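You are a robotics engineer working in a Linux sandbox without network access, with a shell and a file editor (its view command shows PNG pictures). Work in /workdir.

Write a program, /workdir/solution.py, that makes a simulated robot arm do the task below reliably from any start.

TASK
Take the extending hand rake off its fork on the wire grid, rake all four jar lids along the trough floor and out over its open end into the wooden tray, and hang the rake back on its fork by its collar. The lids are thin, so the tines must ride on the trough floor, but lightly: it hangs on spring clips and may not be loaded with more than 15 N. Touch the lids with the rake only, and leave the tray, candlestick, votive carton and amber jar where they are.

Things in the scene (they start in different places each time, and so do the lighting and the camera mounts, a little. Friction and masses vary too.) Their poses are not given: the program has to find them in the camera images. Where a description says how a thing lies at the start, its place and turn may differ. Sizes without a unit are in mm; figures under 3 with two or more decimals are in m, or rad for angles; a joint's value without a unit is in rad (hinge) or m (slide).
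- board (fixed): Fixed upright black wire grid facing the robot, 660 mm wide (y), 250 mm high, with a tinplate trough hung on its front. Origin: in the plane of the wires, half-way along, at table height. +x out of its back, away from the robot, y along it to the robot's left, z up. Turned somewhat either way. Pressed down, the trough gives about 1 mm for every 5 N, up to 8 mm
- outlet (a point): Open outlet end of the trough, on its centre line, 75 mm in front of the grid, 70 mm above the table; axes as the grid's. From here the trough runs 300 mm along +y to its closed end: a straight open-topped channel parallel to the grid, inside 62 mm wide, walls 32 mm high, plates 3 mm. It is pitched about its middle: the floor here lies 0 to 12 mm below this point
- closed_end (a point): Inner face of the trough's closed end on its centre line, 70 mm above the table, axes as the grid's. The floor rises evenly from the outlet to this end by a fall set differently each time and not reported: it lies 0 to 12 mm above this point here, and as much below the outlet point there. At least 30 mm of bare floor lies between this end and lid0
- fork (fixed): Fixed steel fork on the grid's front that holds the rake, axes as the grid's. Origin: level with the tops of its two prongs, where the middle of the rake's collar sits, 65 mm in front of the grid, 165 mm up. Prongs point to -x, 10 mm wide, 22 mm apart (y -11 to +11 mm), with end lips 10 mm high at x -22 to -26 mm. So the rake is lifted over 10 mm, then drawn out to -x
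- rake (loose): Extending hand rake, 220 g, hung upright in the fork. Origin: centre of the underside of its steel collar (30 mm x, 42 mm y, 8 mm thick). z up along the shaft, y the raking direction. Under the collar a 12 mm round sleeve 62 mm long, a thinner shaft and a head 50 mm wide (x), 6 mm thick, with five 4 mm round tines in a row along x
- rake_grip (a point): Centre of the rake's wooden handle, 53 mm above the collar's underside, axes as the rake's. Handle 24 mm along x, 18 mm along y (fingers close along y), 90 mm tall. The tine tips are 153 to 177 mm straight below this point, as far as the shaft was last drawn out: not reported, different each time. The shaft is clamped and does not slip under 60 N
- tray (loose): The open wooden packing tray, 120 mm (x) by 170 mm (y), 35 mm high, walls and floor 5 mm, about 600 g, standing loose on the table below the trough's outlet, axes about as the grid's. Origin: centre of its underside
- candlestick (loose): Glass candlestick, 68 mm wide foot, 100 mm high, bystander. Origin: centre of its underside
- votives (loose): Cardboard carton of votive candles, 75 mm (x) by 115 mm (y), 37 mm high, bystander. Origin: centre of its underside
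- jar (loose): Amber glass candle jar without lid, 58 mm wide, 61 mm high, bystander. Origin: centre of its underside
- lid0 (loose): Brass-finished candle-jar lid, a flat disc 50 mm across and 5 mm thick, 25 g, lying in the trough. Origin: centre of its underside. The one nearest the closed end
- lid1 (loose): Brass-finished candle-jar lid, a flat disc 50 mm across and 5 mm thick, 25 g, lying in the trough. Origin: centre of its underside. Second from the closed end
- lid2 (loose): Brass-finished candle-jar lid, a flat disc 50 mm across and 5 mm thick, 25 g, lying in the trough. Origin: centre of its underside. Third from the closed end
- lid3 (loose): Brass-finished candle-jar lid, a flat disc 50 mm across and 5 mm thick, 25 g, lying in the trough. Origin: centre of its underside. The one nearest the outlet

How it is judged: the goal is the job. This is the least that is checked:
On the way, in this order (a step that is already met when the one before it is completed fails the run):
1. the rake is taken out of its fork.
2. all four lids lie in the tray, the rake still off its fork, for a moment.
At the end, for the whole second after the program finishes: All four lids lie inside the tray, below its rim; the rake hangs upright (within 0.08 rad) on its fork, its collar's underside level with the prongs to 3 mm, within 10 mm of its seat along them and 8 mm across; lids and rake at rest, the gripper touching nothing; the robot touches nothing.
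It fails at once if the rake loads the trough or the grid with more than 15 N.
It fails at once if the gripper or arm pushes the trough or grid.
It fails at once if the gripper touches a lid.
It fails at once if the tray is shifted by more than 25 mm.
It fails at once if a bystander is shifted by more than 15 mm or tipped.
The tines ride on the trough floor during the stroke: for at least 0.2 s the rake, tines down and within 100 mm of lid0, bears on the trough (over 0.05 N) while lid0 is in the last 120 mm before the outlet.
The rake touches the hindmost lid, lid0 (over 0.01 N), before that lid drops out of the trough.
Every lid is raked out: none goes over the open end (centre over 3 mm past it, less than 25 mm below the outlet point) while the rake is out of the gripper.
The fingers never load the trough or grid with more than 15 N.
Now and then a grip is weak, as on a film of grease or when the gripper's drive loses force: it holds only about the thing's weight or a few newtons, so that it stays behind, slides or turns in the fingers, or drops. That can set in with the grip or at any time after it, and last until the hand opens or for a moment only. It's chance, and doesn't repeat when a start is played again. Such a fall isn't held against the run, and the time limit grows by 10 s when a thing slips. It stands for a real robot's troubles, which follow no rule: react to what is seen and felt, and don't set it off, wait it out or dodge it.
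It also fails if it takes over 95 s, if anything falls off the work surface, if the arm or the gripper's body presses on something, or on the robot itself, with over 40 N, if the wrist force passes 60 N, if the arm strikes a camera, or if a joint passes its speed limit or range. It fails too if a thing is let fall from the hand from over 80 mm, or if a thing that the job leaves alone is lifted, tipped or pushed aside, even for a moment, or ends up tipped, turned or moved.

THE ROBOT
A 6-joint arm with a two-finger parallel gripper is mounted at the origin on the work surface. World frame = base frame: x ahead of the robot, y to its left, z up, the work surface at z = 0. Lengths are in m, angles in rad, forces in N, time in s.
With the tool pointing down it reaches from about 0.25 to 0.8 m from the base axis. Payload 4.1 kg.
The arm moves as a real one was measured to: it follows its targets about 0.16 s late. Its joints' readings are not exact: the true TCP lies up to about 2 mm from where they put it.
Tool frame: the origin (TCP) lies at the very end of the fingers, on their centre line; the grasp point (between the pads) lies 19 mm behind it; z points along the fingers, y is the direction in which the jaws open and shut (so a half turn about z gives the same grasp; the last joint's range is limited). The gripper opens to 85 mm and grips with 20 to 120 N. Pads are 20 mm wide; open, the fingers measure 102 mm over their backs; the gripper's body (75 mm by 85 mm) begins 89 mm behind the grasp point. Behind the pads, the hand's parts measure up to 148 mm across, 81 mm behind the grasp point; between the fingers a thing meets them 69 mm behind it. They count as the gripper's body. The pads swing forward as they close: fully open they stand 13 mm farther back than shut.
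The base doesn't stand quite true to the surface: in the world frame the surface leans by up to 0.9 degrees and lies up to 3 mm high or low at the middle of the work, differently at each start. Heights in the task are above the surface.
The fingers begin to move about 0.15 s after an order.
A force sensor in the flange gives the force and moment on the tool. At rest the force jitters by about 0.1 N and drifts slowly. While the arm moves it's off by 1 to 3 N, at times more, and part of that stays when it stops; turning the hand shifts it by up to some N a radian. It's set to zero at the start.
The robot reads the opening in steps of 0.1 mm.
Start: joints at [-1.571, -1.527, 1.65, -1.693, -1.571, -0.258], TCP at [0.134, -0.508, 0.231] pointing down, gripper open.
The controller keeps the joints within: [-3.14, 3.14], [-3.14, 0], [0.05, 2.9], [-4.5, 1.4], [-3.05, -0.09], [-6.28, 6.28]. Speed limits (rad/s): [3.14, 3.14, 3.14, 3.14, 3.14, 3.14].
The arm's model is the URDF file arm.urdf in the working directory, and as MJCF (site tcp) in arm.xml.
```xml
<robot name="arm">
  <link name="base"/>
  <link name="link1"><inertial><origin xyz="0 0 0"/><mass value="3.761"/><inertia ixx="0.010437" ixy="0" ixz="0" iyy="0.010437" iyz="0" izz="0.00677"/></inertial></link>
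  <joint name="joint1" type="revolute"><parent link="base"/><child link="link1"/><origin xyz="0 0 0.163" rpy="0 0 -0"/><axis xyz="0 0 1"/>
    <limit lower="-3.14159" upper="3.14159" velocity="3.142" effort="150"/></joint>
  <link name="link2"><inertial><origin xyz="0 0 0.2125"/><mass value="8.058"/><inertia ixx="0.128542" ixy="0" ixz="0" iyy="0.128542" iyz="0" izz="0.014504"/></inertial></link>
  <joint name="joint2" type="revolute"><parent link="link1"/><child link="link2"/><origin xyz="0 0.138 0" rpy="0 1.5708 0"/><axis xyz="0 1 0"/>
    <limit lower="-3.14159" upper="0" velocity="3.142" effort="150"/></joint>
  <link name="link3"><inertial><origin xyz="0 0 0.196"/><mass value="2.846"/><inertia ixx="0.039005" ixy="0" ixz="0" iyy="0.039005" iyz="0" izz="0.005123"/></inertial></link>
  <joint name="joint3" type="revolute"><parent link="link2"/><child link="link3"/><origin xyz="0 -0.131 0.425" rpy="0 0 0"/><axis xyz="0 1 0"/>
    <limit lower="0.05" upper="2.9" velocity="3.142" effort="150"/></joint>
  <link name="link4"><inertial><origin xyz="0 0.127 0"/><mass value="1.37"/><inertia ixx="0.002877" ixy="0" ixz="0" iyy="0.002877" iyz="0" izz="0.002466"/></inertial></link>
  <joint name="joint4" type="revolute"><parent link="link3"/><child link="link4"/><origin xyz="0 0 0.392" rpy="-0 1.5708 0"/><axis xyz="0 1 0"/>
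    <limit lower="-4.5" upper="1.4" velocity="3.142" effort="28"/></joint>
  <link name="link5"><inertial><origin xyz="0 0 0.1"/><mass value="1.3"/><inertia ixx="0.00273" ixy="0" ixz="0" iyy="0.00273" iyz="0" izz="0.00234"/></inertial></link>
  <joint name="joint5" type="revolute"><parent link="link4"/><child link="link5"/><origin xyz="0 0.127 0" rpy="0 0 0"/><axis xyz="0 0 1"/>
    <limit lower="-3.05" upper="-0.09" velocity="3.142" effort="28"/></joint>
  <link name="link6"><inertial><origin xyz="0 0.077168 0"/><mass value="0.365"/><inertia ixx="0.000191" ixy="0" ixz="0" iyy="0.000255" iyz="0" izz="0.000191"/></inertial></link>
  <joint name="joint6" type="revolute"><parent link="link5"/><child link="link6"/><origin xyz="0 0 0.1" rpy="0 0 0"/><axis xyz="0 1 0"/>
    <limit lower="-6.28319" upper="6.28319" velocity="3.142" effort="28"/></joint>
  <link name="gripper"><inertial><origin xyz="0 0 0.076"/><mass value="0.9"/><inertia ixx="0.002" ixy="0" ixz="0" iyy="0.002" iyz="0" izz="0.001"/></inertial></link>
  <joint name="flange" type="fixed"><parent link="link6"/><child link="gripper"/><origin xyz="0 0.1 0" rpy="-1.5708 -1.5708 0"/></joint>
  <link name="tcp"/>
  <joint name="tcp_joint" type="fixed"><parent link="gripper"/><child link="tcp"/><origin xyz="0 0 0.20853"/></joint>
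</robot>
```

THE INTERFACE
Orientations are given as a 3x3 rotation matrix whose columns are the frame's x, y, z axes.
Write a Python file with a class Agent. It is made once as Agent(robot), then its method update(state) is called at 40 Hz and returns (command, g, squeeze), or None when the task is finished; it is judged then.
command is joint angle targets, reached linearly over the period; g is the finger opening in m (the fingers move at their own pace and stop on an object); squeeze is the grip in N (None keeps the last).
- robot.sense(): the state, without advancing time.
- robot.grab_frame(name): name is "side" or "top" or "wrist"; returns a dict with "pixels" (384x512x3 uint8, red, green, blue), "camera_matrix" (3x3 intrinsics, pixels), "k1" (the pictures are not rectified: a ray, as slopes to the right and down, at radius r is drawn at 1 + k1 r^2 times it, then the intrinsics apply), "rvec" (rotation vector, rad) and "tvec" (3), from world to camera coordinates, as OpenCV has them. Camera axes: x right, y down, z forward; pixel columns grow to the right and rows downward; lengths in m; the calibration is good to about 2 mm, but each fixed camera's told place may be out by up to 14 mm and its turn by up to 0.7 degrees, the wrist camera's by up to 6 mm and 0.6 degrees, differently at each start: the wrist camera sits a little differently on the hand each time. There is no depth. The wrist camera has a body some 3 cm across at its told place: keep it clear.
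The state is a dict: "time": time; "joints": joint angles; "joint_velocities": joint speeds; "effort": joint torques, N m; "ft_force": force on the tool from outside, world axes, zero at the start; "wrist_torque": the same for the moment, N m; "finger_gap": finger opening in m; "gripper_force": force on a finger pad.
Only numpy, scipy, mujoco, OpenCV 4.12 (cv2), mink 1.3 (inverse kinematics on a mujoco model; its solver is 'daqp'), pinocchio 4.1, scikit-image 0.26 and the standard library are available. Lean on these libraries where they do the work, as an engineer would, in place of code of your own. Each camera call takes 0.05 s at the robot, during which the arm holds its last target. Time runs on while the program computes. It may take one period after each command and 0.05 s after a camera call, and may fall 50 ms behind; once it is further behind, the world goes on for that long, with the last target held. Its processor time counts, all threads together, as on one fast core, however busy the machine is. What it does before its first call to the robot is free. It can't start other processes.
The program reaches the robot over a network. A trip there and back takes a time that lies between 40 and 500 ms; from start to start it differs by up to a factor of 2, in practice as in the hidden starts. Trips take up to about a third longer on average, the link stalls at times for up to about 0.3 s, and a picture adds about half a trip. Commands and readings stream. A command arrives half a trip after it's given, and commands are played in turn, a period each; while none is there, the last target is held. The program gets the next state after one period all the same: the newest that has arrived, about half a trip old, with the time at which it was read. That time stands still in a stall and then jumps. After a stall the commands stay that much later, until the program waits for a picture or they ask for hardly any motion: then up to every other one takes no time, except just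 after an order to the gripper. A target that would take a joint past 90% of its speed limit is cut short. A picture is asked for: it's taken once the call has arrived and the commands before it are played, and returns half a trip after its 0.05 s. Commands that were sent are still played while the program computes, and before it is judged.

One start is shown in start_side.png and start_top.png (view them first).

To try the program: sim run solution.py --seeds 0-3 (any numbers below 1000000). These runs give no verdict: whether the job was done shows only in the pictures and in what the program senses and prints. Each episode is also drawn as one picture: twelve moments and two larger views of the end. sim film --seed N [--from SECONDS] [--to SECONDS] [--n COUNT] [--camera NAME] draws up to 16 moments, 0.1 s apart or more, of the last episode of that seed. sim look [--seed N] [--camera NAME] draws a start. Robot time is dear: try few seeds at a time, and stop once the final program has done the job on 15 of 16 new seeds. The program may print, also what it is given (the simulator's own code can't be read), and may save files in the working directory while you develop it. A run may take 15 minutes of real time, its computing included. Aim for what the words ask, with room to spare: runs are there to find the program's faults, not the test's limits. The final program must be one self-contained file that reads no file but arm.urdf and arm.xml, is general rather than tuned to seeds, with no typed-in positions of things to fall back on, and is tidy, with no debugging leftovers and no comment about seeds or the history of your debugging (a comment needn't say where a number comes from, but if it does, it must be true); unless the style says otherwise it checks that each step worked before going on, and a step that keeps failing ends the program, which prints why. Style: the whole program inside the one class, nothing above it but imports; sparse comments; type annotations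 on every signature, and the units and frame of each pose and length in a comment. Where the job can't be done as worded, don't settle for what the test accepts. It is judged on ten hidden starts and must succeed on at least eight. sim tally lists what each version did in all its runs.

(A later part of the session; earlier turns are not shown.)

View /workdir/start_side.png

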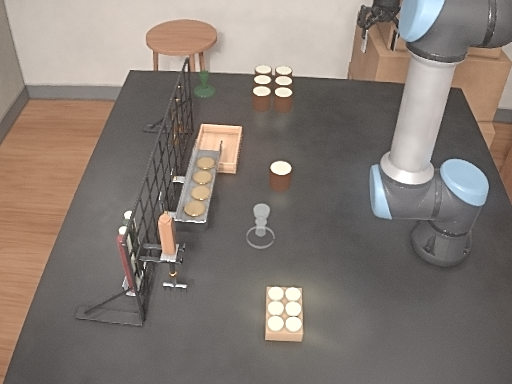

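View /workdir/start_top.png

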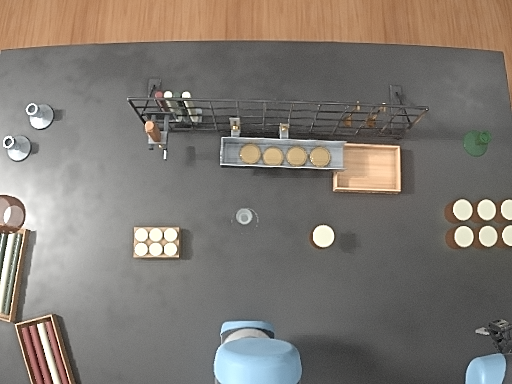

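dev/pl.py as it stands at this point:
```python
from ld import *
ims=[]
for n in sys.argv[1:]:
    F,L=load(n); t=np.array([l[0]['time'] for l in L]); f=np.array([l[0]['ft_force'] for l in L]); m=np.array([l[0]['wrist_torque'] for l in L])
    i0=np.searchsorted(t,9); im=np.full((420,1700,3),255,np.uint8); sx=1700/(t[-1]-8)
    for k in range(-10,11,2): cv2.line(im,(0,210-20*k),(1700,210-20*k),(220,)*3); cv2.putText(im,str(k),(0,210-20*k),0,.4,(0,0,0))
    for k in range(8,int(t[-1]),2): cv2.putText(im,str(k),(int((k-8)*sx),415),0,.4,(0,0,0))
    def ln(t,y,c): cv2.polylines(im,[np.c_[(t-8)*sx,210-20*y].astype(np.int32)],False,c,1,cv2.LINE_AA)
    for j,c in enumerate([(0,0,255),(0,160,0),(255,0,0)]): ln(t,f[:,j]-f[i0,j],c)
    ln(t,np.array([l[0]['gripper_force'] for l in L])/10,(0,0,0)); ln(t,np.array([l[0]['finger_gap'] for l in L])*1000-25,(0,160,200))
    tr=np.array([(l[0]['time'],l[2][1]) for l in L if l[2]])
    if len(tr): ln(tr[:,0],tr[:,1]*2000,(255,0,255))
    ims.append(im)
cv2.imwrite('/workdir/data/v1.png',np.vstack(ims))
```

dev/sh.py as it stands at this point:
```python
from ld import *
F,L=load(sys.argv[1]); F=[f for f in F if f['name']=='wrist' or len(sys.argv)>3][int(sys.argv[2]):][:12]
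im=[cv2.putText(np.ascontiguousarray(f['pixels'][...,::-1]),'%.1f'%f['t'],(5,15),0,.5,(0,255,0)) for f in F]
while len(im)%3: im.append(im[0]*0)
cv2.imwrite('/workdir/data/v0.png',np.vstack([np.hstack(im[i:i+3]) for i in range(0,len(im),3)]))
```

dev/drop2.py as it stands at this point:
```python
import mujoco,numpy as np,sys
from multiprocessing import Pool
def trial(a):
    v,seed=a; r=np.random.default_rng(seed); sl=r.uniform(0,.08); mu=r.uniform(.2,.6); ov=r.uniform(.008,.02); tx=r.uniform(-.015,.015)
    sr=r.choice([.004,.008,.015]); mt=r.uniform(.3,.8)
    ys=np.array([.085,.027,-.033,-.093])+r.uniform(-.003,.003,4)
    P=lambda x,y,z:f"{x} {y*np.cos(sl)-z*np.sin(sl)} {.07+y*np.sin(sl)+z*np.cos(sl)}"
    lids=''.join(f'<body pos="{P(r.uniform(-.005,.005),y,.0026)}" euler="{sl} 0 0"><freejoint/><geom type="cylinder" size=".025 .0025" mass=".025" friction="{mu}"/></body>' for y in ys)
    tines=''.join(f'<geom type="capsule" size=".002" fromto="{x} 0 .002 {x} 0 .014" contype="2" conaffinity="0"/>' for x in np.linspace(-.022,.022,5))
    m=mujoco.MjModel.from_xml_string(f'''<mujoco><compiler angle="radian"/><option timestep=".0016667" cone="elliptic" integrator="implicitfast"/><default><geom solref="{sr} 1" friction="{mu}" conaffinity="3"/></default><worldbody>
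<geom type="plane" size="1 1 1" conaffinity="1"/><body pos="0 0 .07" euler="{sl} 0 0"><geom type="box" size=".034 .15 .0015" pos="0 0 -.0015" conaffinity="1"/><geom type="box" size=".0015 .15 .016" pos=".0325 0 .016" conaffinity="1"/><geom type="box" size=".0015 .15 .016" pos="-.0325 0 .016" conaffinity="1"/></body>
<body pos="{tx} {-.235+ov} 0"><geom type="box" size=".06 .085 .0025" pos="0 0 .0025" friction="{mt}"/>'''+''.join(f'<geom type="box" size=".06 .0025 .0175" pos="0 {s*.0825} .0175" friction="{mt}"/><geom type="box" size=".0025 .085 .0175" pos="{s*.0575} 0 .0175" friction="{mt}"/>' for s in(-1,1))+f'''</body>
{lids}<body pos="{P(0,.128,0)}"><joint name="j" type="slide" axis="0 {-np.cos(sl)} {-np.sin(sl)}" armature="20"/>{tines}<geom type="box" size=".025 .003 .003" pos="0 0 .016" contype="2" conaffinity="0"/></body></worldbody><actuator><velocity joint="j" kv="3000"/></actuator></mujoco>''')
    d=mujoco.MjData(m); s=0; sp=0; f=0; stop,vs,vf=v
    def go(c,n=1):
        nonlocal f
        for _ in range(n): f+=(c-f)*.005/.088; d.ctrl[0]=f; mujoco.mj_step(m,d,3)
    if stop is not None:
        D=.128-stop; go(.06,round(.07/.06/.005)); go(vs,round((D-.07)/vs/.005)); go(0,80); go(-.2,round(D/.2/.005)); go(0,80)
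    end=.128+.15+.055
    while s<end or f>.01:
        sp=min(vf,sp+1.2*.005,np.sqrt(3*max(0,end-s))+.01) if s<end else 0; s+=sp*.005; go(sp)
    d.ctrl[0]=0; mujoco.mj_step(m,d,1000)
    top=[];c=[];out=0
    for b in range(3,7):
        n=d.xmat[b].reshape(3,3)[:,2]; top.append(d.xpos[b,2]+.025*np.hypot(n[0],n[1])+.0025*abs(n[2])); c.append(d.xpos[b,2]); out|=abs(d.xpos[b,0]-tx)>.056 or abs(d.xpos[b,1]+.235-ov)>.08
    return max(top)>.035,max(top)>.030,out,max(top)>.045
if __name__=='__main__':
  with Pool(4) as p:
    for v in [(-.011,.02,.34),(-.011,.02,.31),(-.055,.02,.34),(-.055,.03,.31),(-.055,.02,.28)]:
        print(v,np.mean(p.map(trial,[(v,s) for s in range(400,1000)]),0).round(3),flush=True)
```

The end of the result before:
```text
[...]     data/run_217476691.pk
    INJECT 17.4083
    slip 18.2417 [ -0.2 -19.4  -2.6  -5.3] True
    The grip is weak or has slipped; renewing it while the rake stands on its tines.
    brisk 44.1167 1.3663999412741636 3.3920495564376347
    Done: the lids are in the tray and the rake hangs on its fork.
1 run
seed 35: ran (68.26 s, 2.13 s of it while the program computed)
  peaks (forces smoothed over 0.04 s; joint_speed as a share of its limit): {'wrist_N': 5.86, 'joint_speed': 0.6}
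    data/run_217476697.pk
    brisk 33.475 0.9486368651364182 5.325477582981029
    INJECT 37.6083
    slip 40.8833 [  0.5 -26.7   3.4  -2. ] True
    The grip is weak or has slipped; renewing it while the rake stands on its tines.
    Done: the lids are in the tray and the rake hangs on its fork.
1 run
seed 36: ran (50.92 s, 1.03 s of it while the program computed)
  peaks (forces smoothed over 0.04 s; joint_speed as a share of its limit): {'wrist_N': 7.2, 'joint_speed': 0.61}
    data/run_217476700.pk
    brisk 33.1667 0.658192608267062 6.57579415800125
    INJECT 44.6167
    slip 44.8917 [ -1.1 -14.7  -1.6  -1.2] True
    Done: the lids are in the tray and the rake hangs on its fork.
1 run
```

```bash
cd /workdir; md5sum solution.py; sim run solution.py --seeds 100-115 | tee data/final.log | grep -v printed
```

```text
9f175d6f45604c485bcef3105337a205  solution.py
seed 100: ran (64.75 s, 0.5 s of it while the program computed)
  peaks (forces smoothed over 0.04 s; joint_speed as a share of its limit): {'wrist_N': 3.61, 'joint_speed': 0.61}
    The grip is weak or has slipped; renewing it while the rake stands on its tines.
    The grip is weak; closing again.
    Done: the lids are in the tray and the rake hangs on its fork.
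seed 101: ran (51.63 s, 0.47 s of it while the program computed)
  peaks (forces smoothed over 0.04 s; joint_speed as a share of its limit): {'wrist_N': 4.64, 'joint_speed': 0.59}
    Done: the lids are in the tray and the rake hangs on its fork.
seed 102: ran (53.83 s, 0.47 s of it while the program computed)
  peaks (forces smoothed over 0.04 s; joint_speed as a share of its limit): {'wrist_N': 4.35, 'joint_speed': 0.61}
    Done: the lids are in the tray and the rake hangs on its fork.
seed 103: ran (54.79 s, 0.45 s of it while the program computed)
  peaks (forces smoothed over 0.04 s; joint_speed as a share of its limit): {'wrist_N': 4.77, 'joint_speed': 0.61}
    Done: the lids are in the tray and the rake hangs on its fork.
seed 104: ran (54.88 s, 0.53 s of it while the program computed)
  peaks (forces smoothed over 0.04 s; joint_speed as a share of its limit): {'wrist_N': 4.08, 'joint_speed': 0.61}
    Done: the lids are in the tray and the rake hangs on its fork.
seed 105: ran (55.26 s, 0.53 s of it while the program computed)
  peaks (forces smoothed over 0.04 s; joint_speed as a share of its limit): {'wrist_N': 4.61, 'joint_speed': 0.61}
    Done: the lids are in the tray and the rake hangs on its fork.
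seed 106: ran (55.08 s, 0.53 s of it while the program computed)
  peaks (forces smoothed over 0.04 s; joint_speed as a share of its limit): {'wrist_N': 5.23, 'joint_speed': 0.59}
    Done: the lids are in the tray and the rake hangs on its fork.
seed 107: ran (52.68 s, 0.51 s of it while the program computed)
  peaks (forces smoothed over 0.04 s; joint_speed as a share of its limit): {'wrist_N': 3.61, 'joint_speed': 0.6}
    Done: the lids are in the tray and the rake hangs on its fork.
seed 108: ran (53.64 s, 0.5 s of it while the program computed)
  peaks (forces smoothed over 0.04 s; joint_speed as a share of its limit): {'wrist_N': 4.87, 'joint_speed': 0.61}
    Done: the lids are in the tray and the rake hangs on its fork.
seed 109: ran (54.26 s, 0.53 s of it while the program computed)
  peaks (forces smoothed over 0.04 s; joint_speed as a share of its limit): {'wrist_N': 4.37, 'joint_speed': 0.61}
    Done: the lids are in the tray and the rake hangs on its fork.
seed 110: ran (55.18 s, 0.52 s of it while the program computed)
  peaks (forces smoothed over 0.04 s; joint_speed as a share of its limit): {'wrist_N': 4.62, 'joint_speed': 0.61}
    Done: the lids are in the tray and the rake hangs on its fork.
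seed 111: ran (54.28 s, 0.48 s of it while the program computed)
  peaks (forces smoothed over 0.04 s; joint_speed as a share of its limit): {'wrist_N': 5.04, 'joint_speed': 0.61}
    Done: the lids are in the tray and the rake hangs on its fork.
seed 112: ran (55.45 s, 0.48 s of it while the program computed)
  peaks (forces smoothed over 0.04 s; joint_speed as a share of its limit): {'wrist_N': 4.21, 'joint_speed': 0.61}
    Done: the lids are in the tray and the rake hangs on its fork.
seed 113: ran (54.44 s, 0.54 s of it while the program computed)
  peaks (forces smoothed over 0.04 s; joint_speed as a share of its limit): {'wrist_N': 4.75, 'joint_speed': 0.6}
    Done: the lids are in the tray and the rake hangs on its fork.
seed 114: ran (55.07 s, 0.49 s of it while the program computed)
  peaks (forces smoothed over 0.04 s; joint_speed as a share of its limit): {'wrist_N': 4.77, 'joint_speed': 0.6}
    Done: the lids are in the tray and the rake hangs on its fork.
seed 115: ran (53.28 s, 0.51 s of it while the program computed)
  peaks (forces smoothed over 0.04 s; joint_speed as a share of its limit): {'wrist_N': 4.25, 'joint_speed': 0.6}
    Done: the lids are in the tray and the rake hangs on its fork.
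seed 100 drawn, picture: /workdir/pics/film_76_100.png
seed 101 drawn, picture: /workdir/pics/film_76_101.png
seed 102 drawn, picture: /workdir/pics/film_76_102.png
seed 103 drawn, picture: /workdir/pics/film_76_103.png
seed 104 drawn, picture: /workdir/pics/film_76_104.png
seed 105 drawn, picture: /workdir/pics/film_76_105.png
seed 106 drawn, picture: /workdir/pics/film_76_106.png
seed 107 drawn, picture: /workdir/pics/film_76_107.png
seed 108 drawn, picture: /workdir/pics/film_76_108.png
seed 109 drawn, picture: /workdir/pics/film_76_109.png
seed 110 drawn, picture: /workdir/pics/film_76_110.png
seed 111 drawn, picture: /workdir/pics/film_76_111.png
seed 112 drawn, picture: /workdir/pics/film_76_112.png
seed 113 drawn, picture: /workdir/pics/film_76_113.png
seed 114 drawn, picture: /workdir/pics/film_76_114.png
seed 115 drawn, picture: /workdir/pics/film_76_115.png
16 run
```

```bash
cd /workdir; python3 - <<'E'
import re,subprocess,cv2,numpy as np
T={int(a):float(b) for a,b in re.findall(r'seed (\d+): ran \(([\d.]+)',open('data/final.log').read())}
A=[];B=[]
for s,t in T.items():
    t0=t-18.2
    o=subprocess.run(f'sim film --seed {s} --from {t0:.1f} --to {t0+.2:.1f} --n 1 --camera wrist',shell=True,capture_output=True,text=True).stdout
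    im=cv2.imread(o.split()[-1]); A.append((s,im))
    f=cv2.imread(f'pics/film_76_{s}.png'); w=f[675:,:600]; top=f[675:,600:]
    B.append(cv2.putText(np.hstack([w[170:370,220:380],top[60:260,290:580]]),str(s),(3,15),0,.5,(0,255,0)))
print(A[0][1].shape)
import pickle; pickle.dump(A,open('data/A.pk','wb'))
cv2.imwrite('data/v1.png',np.vstack([np.hstack(B[i:i+4]) for i in range(0,16,4)]))
h=A[0][1].shape[0]; w=int(h*4/3)
C=[cv2.putText(cv2.resize(im[int(.2*h):int(.62*h),int(.15*w):int(.65*w)],(440,277),interpolation=cv2.INTER_CUBIC),str(s),(3,15),0,.5,(0,255,0)) for s,im in A]
cv2.imwrite('data/v0.png',np.vstack([np.hstack(C[i:i+4]) for i in range(0,16,4)]))
E
```

View /workdir/data/v0.png

View /workdir/data/v1.png

```text
(450, 1200, 3)
```

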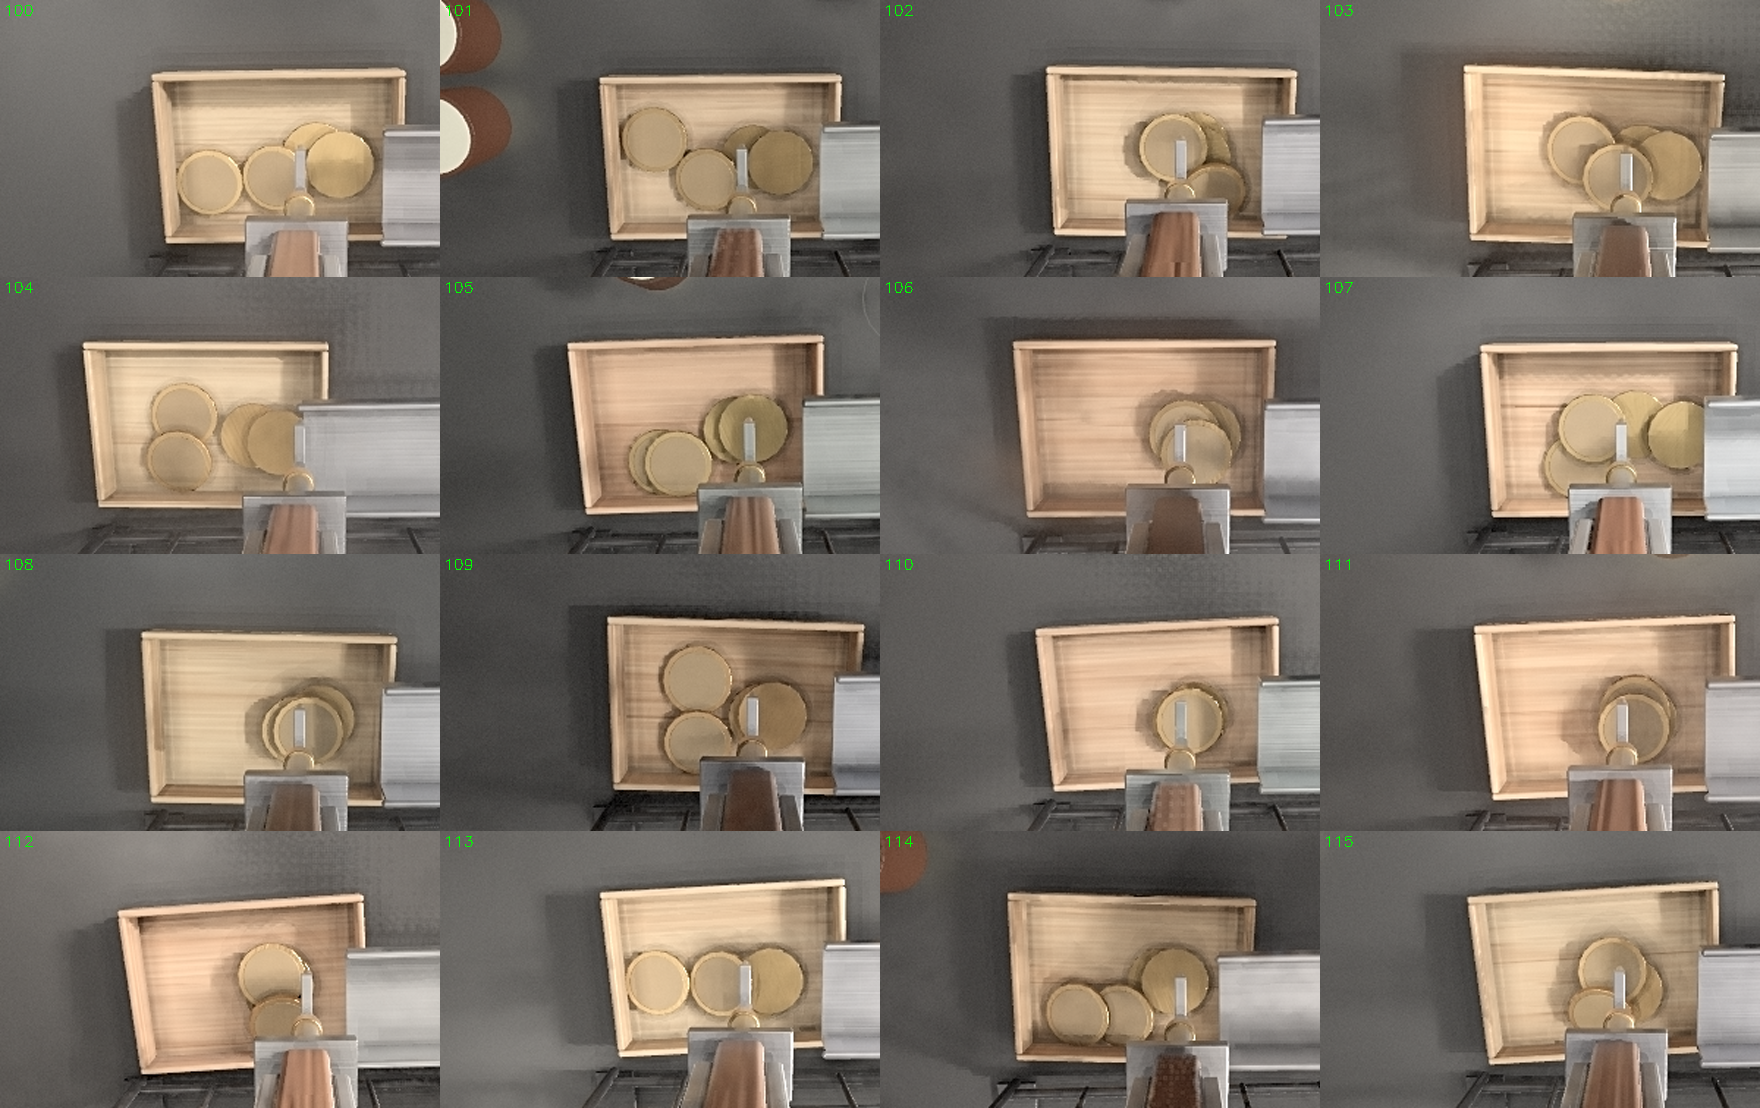

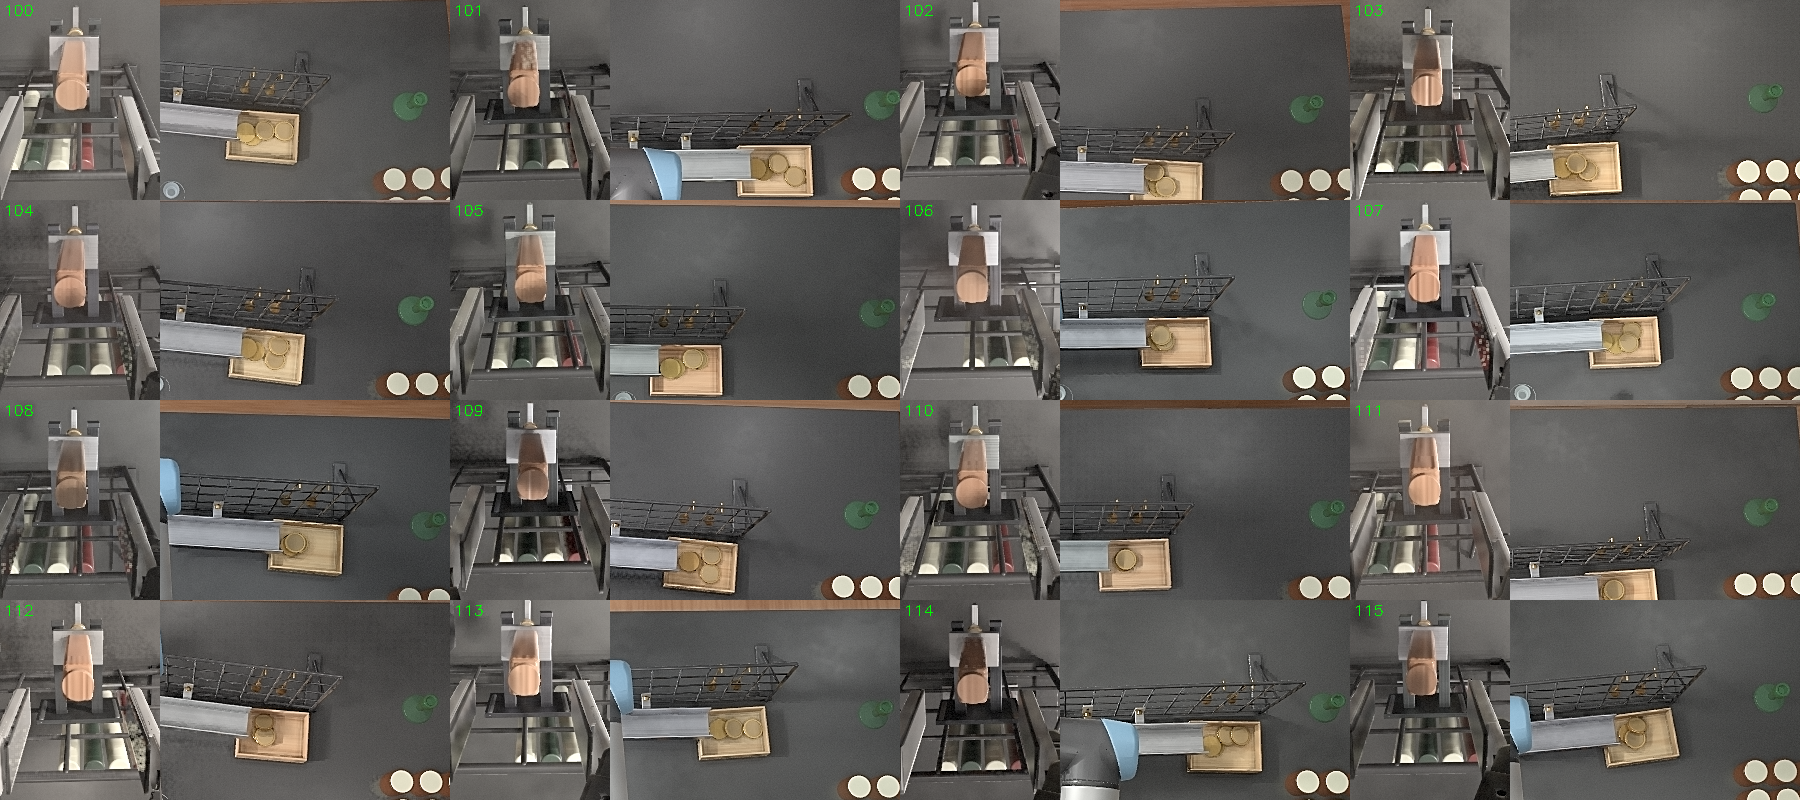

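```bash
cd /workdir; python3 - <<'E'
import re,subprocess,cv2,numpy as np
T={int(a):float(b) for a,b in re.findall(r'seed (\d+): ran \(([\d.]+)',open('data/final.log').read())}
R=[]
for s in (102,112,115):
    row=[]
    for cam,t0,box in (('wrist',T[s]-16.6,(90,270,80,320)),('side',T[s]-1,(130,250,170,330))):
        o=subprocess.run(f'sim film --seed {s} --from {t0:.1f} --to {t0+.2:.1f} --n 1 --camera {cam}',shell=True,capture_output=True,text=True).stdout
        im=cv2.imread(o.split()[-1])[box[0]:box[1],box[2]:box[3]]; row.append(cv2.resize(im,(560,420),interpolation=cv2.INTER_CUBIC))
    R.append(np.vstack(row))
cv2.imwrite('data/v0.png',np.hstack(R))
E
sim tally | tail -8; md5sum solution.py; python3 - <<'E'
import ast
t=ast.parse(open('/workdir/solution.py').read())
print([type(n).__name__ for n in t.body])
print('unannotated',[f.name for f in ast.walk(t) if isinstance(f,ast.FunctionDef) and (f.returns is None or any(a.annotation is None and a.arg!='self' for a in f.args.args))])
E
sed -n 125,330p solution.py
```

View /workdir/data/v0.png

```text
version 17, dev/inj_30.py: 1 runs, on seeds 30; peak wrist force 4 N, highest fall 18 mm, largest shift of a thing to be left alone 0 mm
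version 18, dev/inj_32.py: 1 runs, on seeds 32; peak wrist force 4 N, highest fall 14 mm, largest shift of a thing to be left alone 0 mm
version 19, dev/inj_33.py: 1 runs, on seeds 33; peak wrist force 4 N, highest fall 19 mm, largest shift of a thing to be left alone 0 mm
version 20, dev/inj_36.py: 1 runs, on seeds 36; peak wrist force 7 N, highest fall 20 mm, largest shift of a thing to be left alone 0 mm
version 21, dev/inj_31.py: 1 runs, on seeds 31; peak wrist force 4 N, highest fall 19 mm, largest shift of a thing to be left alone 0 mm
version 22, dev/inj_34.py: 1 runs, on seeds 34; peak wrist force 6 N, highest fall 20 mm, largest shift of a thing to be left alone 0 mm
version 23, dev/inj_35.py: 1 runs, on seeds 35; peak wrist force 6 N, highest fall 25 mm, largest shift of a thing to be left alone 0 mm
version 24, solution.py as it stands: 16 runs, on seeds 100-115; peak wrist force 5 N, highest fall 25 mm, largest shift of a thing to be left alone 0 mm
9f175d6f45604c485bcef3105337a205  solution.py
['Import', 'ImportFrom', 'Import', 'Import', 'Import', 'Import', 'ImportFrom', 'ImportFrom', 'ImportFrom', 'ImportFrom', 'ClassDef']
unannotated []

    def _take_rake(self, rake: np.ndarray) -> Steps:
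        """Grips the rake, which hangs at the given pose, and lifts it over the fork's lips."""
        for _ in range(self.TRIES):
            approach = [rake @ self._pose(z=0.075) @ self.grip, rake @ self.grip]
            arrived = yield from self._travel(approach, 0.12, guarded=True)
            if arrived and (yield from self._grasp()):
                yield from self._carry([self._off_fork(0, 0, self.LIFT)], 0.05)
                yield from self._wait(0.2)
                if self._see_in_hand():
                    if not self.slipped:
                        return
                    yield from self._set_down(self.seat, 0.004, 0.001)
            print("No sound grip on the rake; taking it again.")
            rake = yield from self._let_go()
        raise RuntimeError("the rake could not be lifted with a sound grip")

    def _rake_lids(self) -> Steps:
        """Empties the trough; returns whether the lids were seen to arrive in the tray.

        A lid that tips slowly onto a pile may stay standing on end, so only the first two go out
        slowly. That run also gauges the floor for the brisk stroke, which is too quick to feel.
        """
        yield from self._carry([self._off_fork(self.OUT, 0, self.LIFT), *self._route()], 0.25)
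        floor = 0.001  # m, trough frame: z of the floor at the start of the stroke
        for _ in range(self.TRIES):
            floor = yield from self._feel_floor(floor)
            fall = yield from self._rake_slowly(floor)
            if self.slipped:
                continue
            yield from self._rake_briskly(floor, fall)
            yield from self._skim(-self.END - self.OVERRUN)
            yield from self._skim(0.03 - self.END)
            view = self._look("wrist")
            yield from self._skim(self.start)
            if not self._lid_in_trough(view):
                if self.slipped:
                    yield from self._feel_floor(floor)
                return self._lids_in_tray(view)
            print("A lid is still in the trough; raking again.")
        raise RuntimeError("the lids could not be raked out")

    def _feel_floor(self, expected: float) -> Steps:
        """Sets the tines down behind the lids, expecting and returning the floor's z (m, trough frame)."""
        rake = self._tines(self.start, expected)
        for _ in range(self.TRIES):
            z, load = yield from self._set_down(rake, 0.006, 0.003)
            self._check_grip()
            if self.slipped:
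                print("The grip is weak or has slipped; renewing it while the rake stands on its tines.")
                yield from self._open(0.028)
                yield from self._travel([rake @ self.grip], 0.06)
                if not (yield from self._grasp()):
                    raise RuntimeError("the rake could not be gripped again in the trough")
            elif load > 1.0:
                return expected + z + load / self.STIFFNESS
            yield from self._carry([rake @ self._pose(z=0.007)], 0.03)
        raise RuntimeError("the tines did not find the trough's floor with a sound grip")

    def _rake_slowly(self, floor: float) -> Steps:
        """Rakes to the turning point at a steady load and draws back; returns the floor's fall (m/m).

        A slip too small to see would falsify the fall, so the floor must feel the same on return.
        """
        sag = self.LOAD / self.STIFFNESS
        y, z, speed = self.start, floor - sag, 0.0  # tine tips, trough frame
        deadline = self.state["time"] + 14.0
        while y > self.TURN:
            stamp = self.state["time"]
            yield
            if self.state["time"] > deadline:
                raise RuntimeError("the rake jams in the trough")
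            if self.state["time"] > stamp:
                force = self.state["ft_force"] - self.unloaded
                wanted = np.interp(y, (0.04, 0.06), (0.02, 0.045)) * (np.linalg.norm(force) < 9.0)
                speed = min(wanted, speed + 0.1 * self.PERIOD)
                y -= speed * self.PERIOD
                z += 1.5 * self.PERIOD * (force[2] - self.LOAD) / self.STIFFNESS
                self._command(self._tines(y, z) @ np.linalg.inv(self.held))
        far_load = yield from self._load()
        far_floor = z + far_load / self.STIFFNESS
        yield from self._carry([self._tines(self.start, floor - sag)], 0.12)
        load = yield from self._load()
        if self._check_grip() or far_load < 1.0 or abs(load - self.LOAD) > 2.5:
            self.slipped = True
        return (floor - far_floor) / (self.start - y)

    def _rake_briskly(self, floor: float, fall: float) -> Steps:
        """One stroke over the outlet along the line z = floor + fall (y - start) (m, trough frame)."""
        y, speed, finish = self.start, 0.0, -self.END - self.OVERRUN
        while y > finish:
            speed = min(self.BRISK, speed + 1.2 * self.PERIOD, np.sqrt(3.0 * (y - finish)) + 0.01)
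            y -= speed * self.PERIOD
            z = floor + fall * (y - self.start) - self.LOAD / self.STIFFNESS
            self._command(self._tines(y, z) @ np.linalg.inv(self.held))
            yield

    def _skim(self, y: float) -> Steps:
        """Carries the rake along the trough to y (m, trough frame), its tines clear of any lid."""
        now = self._apply(np.linalg.inv(self.trough) @ self.hand @ self.held, (0, 0, -self.length))[1]
        yield from self._carry([self._tines(now, self.SKIM), self._tines(y, self.SKIM)], 0.25)
        self._check_grip()

    def _hang_rake(self) -> Steps:
        yield from self._carry(self._route()[::-1], 0.25)
        yield from self._enter_fork()
        for last in (False, True):
            if self._see_in_hand():
                yield from self._set_down(self.seat, 0.004, 0.001)
            rake = yield from self._let_go()
            error = np.linalg.inv(self.seat) @ rake
            if np.all(np.abs(error[:3, 3]) < (0.006, 0.006, 0.004)) and error[2, 2] > np.cos(0.05):
                return
            if not last:
                print("The rake does not sit right; hanging it again.")
                yield from self._take_rake(rake)
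        raise RuntimeError("the rake does not settle on its fork")

    def _enter_fork(self) -> Steps:
        """Brings the collar in over the fork's lips."""
        for _ in range(self.TRIES):
            self._check_grip()
            yield from self._carry([self._off_fork(self.OUT, 0, self.LIFT)], 0.15)
            if self._check_grip():
                continue
            if (yield from self._carry([self._off_fork(0, 0, self.LIFT)], 0.05, guarded=True)):
                return
            print("The rake slipped or caught on the fork; backing off.")
        raise RuntimeError("the rake does not go into its fork")

    def _set_down(self, rake: np.ndarray, margin: float, speed: float) -> Steps:
        """Lowers the rake until it is borne, creeping (m/s) within margin (m) of the given pose.

        Returns how far above that pose it stopped (m, rake frame) and the load on the support (N).
        """
        self._check_grip()
        for _ in range(self.TRIES):
            z = min(margin + 0.003 * self.slipped, (np.linalg.inv(rake) @ self.hand @ self.held)[2, 3])
            arrived = yield from self._carry([rake @ self._pose(z=z)], 0.08, guarded=True)
            if not self._check_grip() and arrived:
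                break
        else:
            raise RuntimeError("the rake keeps slipping or catching on its way down")
        if self.slipped and z < 0.002:  # it has slid onto the support by itself
            return z, 0.0
        self.unloaded = yield from self._mean_force()
        recent = [0.0] * 3
        while np.mean(recent) < 1.8 and z > -margin - 0.002:
            stamp = self.state["time"]
            yield
            if self.state["time"] > stamp:  # no advance while the link stalls
                z -= speed * self.PERIOD
                self._command(rake @ self._pose(z=z) @ np.linalg.inv(self.held))
                recent = recent[1:] + [self.state["ft_force"][2] - self.unloaded[2]]
        return z, (yield from self._load())

    def _load(self) -> Steps:
        """The force with which the rake bears down (N), once the arm has caught up."""
        yield from self._wait(0.35)
        return ((yield from self._mean_force()) - self.unloaded)[2]

    def _grasp(self) -> Steps:
        """Closes on the supported rake, again if the grip is weak; returns whether it holds soundly."""
        for _ in range(self.TRIES):
            yield from self._close()
            if not self._see_in_hand():
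                break
            if self.state["gripper_force"] > 0.75 * self.SQUEEZE:
                self.gripping, self.slipped = True, False
                return True
            print("The grip is weak; closing again.")
            yield from self._open(0.028)
        return False

    def _let_go(self) -> Steps:
        """Opens the hand, rises clear and returns the pose of the rake on the fork."""
        yield from self._open(0.05)
        yield from self._travel([self._off_fork(0, 0, self.HOVER) @ self.grip], 0.15)
        return self._see_on_fork() @ np.linalg.inv(self.seat_seen) @ self.seat

    def _check_grip(self) -> bool:
        """Whether the rake has moved in the hand since the last look."""
        before = self.held
        if not self._see_in_hand():
            raise RuntimeError("the rake fell out of the hand")
        return self.held is not before

    # Rake poses

    def _off_fork(self, x: float, y: float, z: float) -> np.ndarray:
        """The rake displaced from its seat (m, rake frame)."""
        return self.seat @ self._pose(x, y, z)

    def _tines(self, y: float, z: float) -> np.ndarray:
        """The upright rake with its tine tips over the centre line at y, z (m, trough frame)."""
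        rake = self.seat.copy()
        rake[:3, 3] = self._apply(self.trough, (0, y, z)) + self.length * rake[:3, 2]
        return rake

    def _route(self) -> list[np.ndarray]:
        """Rake poses from high in front of the fork to above the start of the stroke."""
        entry = self._tines(self.start, self.CARRY)
        _, along, up = self._apply(np.linalg.inv(self.seat), entry[:3, 3])
        return [self._off_fork(self.OUT, 0, up), self._off_fork(self.OUT, along, up), entry]

    # Motion
```

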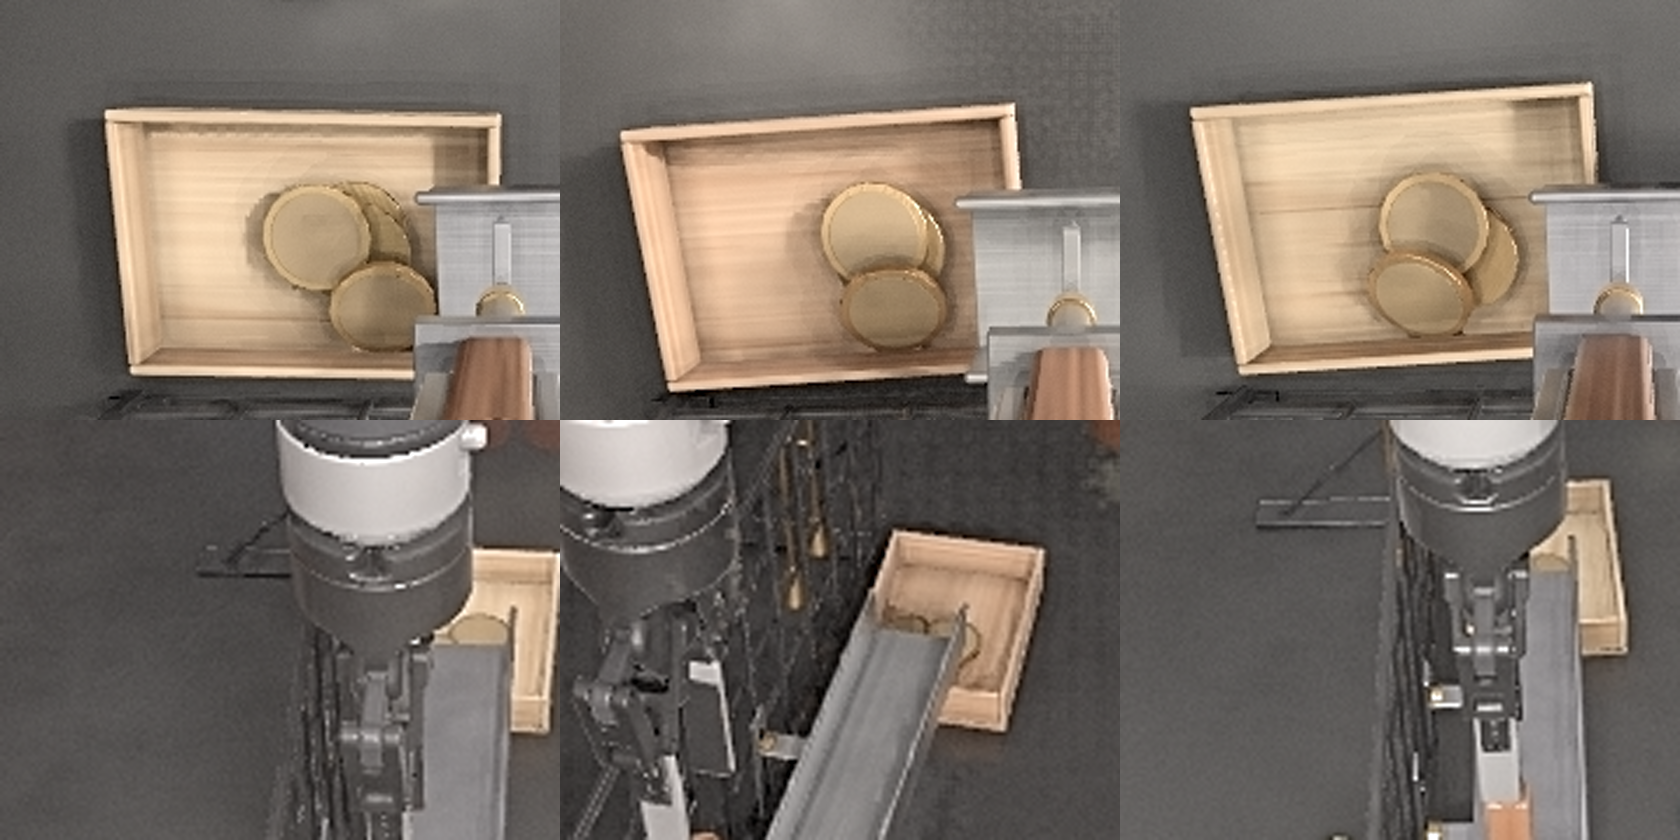

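```bash
cd /workdir; python3 - <<'E'
s=open('dev/drop2.py').read()
s=s.replace("tx=r.uniform(-.015,.015)","tx=r.uniform(-.025,-.005)").replace("stop,vs,vf=v","stop,vs,vf,v2=v")
s=s.replace("end=.128+.15+.055","end=.128+.15+.05+max(0,v2-.34)*.3").replace("sp=min(vf,sp+1.2*.005,","sp=min(vf if s<.205 else v2,sp+(1.2 if s<.2 else 3)*.005,").replace("np.sqrt(3*max","np.sqrt(4*max")
import re
s=re.sub(r"for v in \[.*\]:","for v in [(-.055,.02,.34,.34),(-.055,.02,.34,.5),(-.055,.02,.34,.62),(-.055,.02,.42,.62),(-.055,.02,.5,.5),(-.011,.02,.33,.55)]:",s).replace("range(400,1000)","range(500)")
open('dev/drop4.py','w').write(s)
E
time OMP_NUM_THREADS=1 python3 dev/drop4.py
```

```text
(-0.055, 0.02, 0.34, 0.34) [0.04  0.142 0.    0.01 ]
(-0.055, 0.02, 0.34, 0.5) [0.028 0.11  0.    0.016]
(-0.055, 0.02, 0.34, 0.62) [0.036 0.086 0.    0.018]
(-0.055, 0.02, 0.42, 0.62) [0.046 0.066 0.    0.01 ]
(-0.055, 0.02, 0.5, 0.5) [0.038 0.05  0.    0.018]
(-0.011, 0.02, 0.33, 0.55) [0.038 0.086 0.002 0.018]

real	10m33.214s
user	40m53.666s
sys	0m0.360s
```

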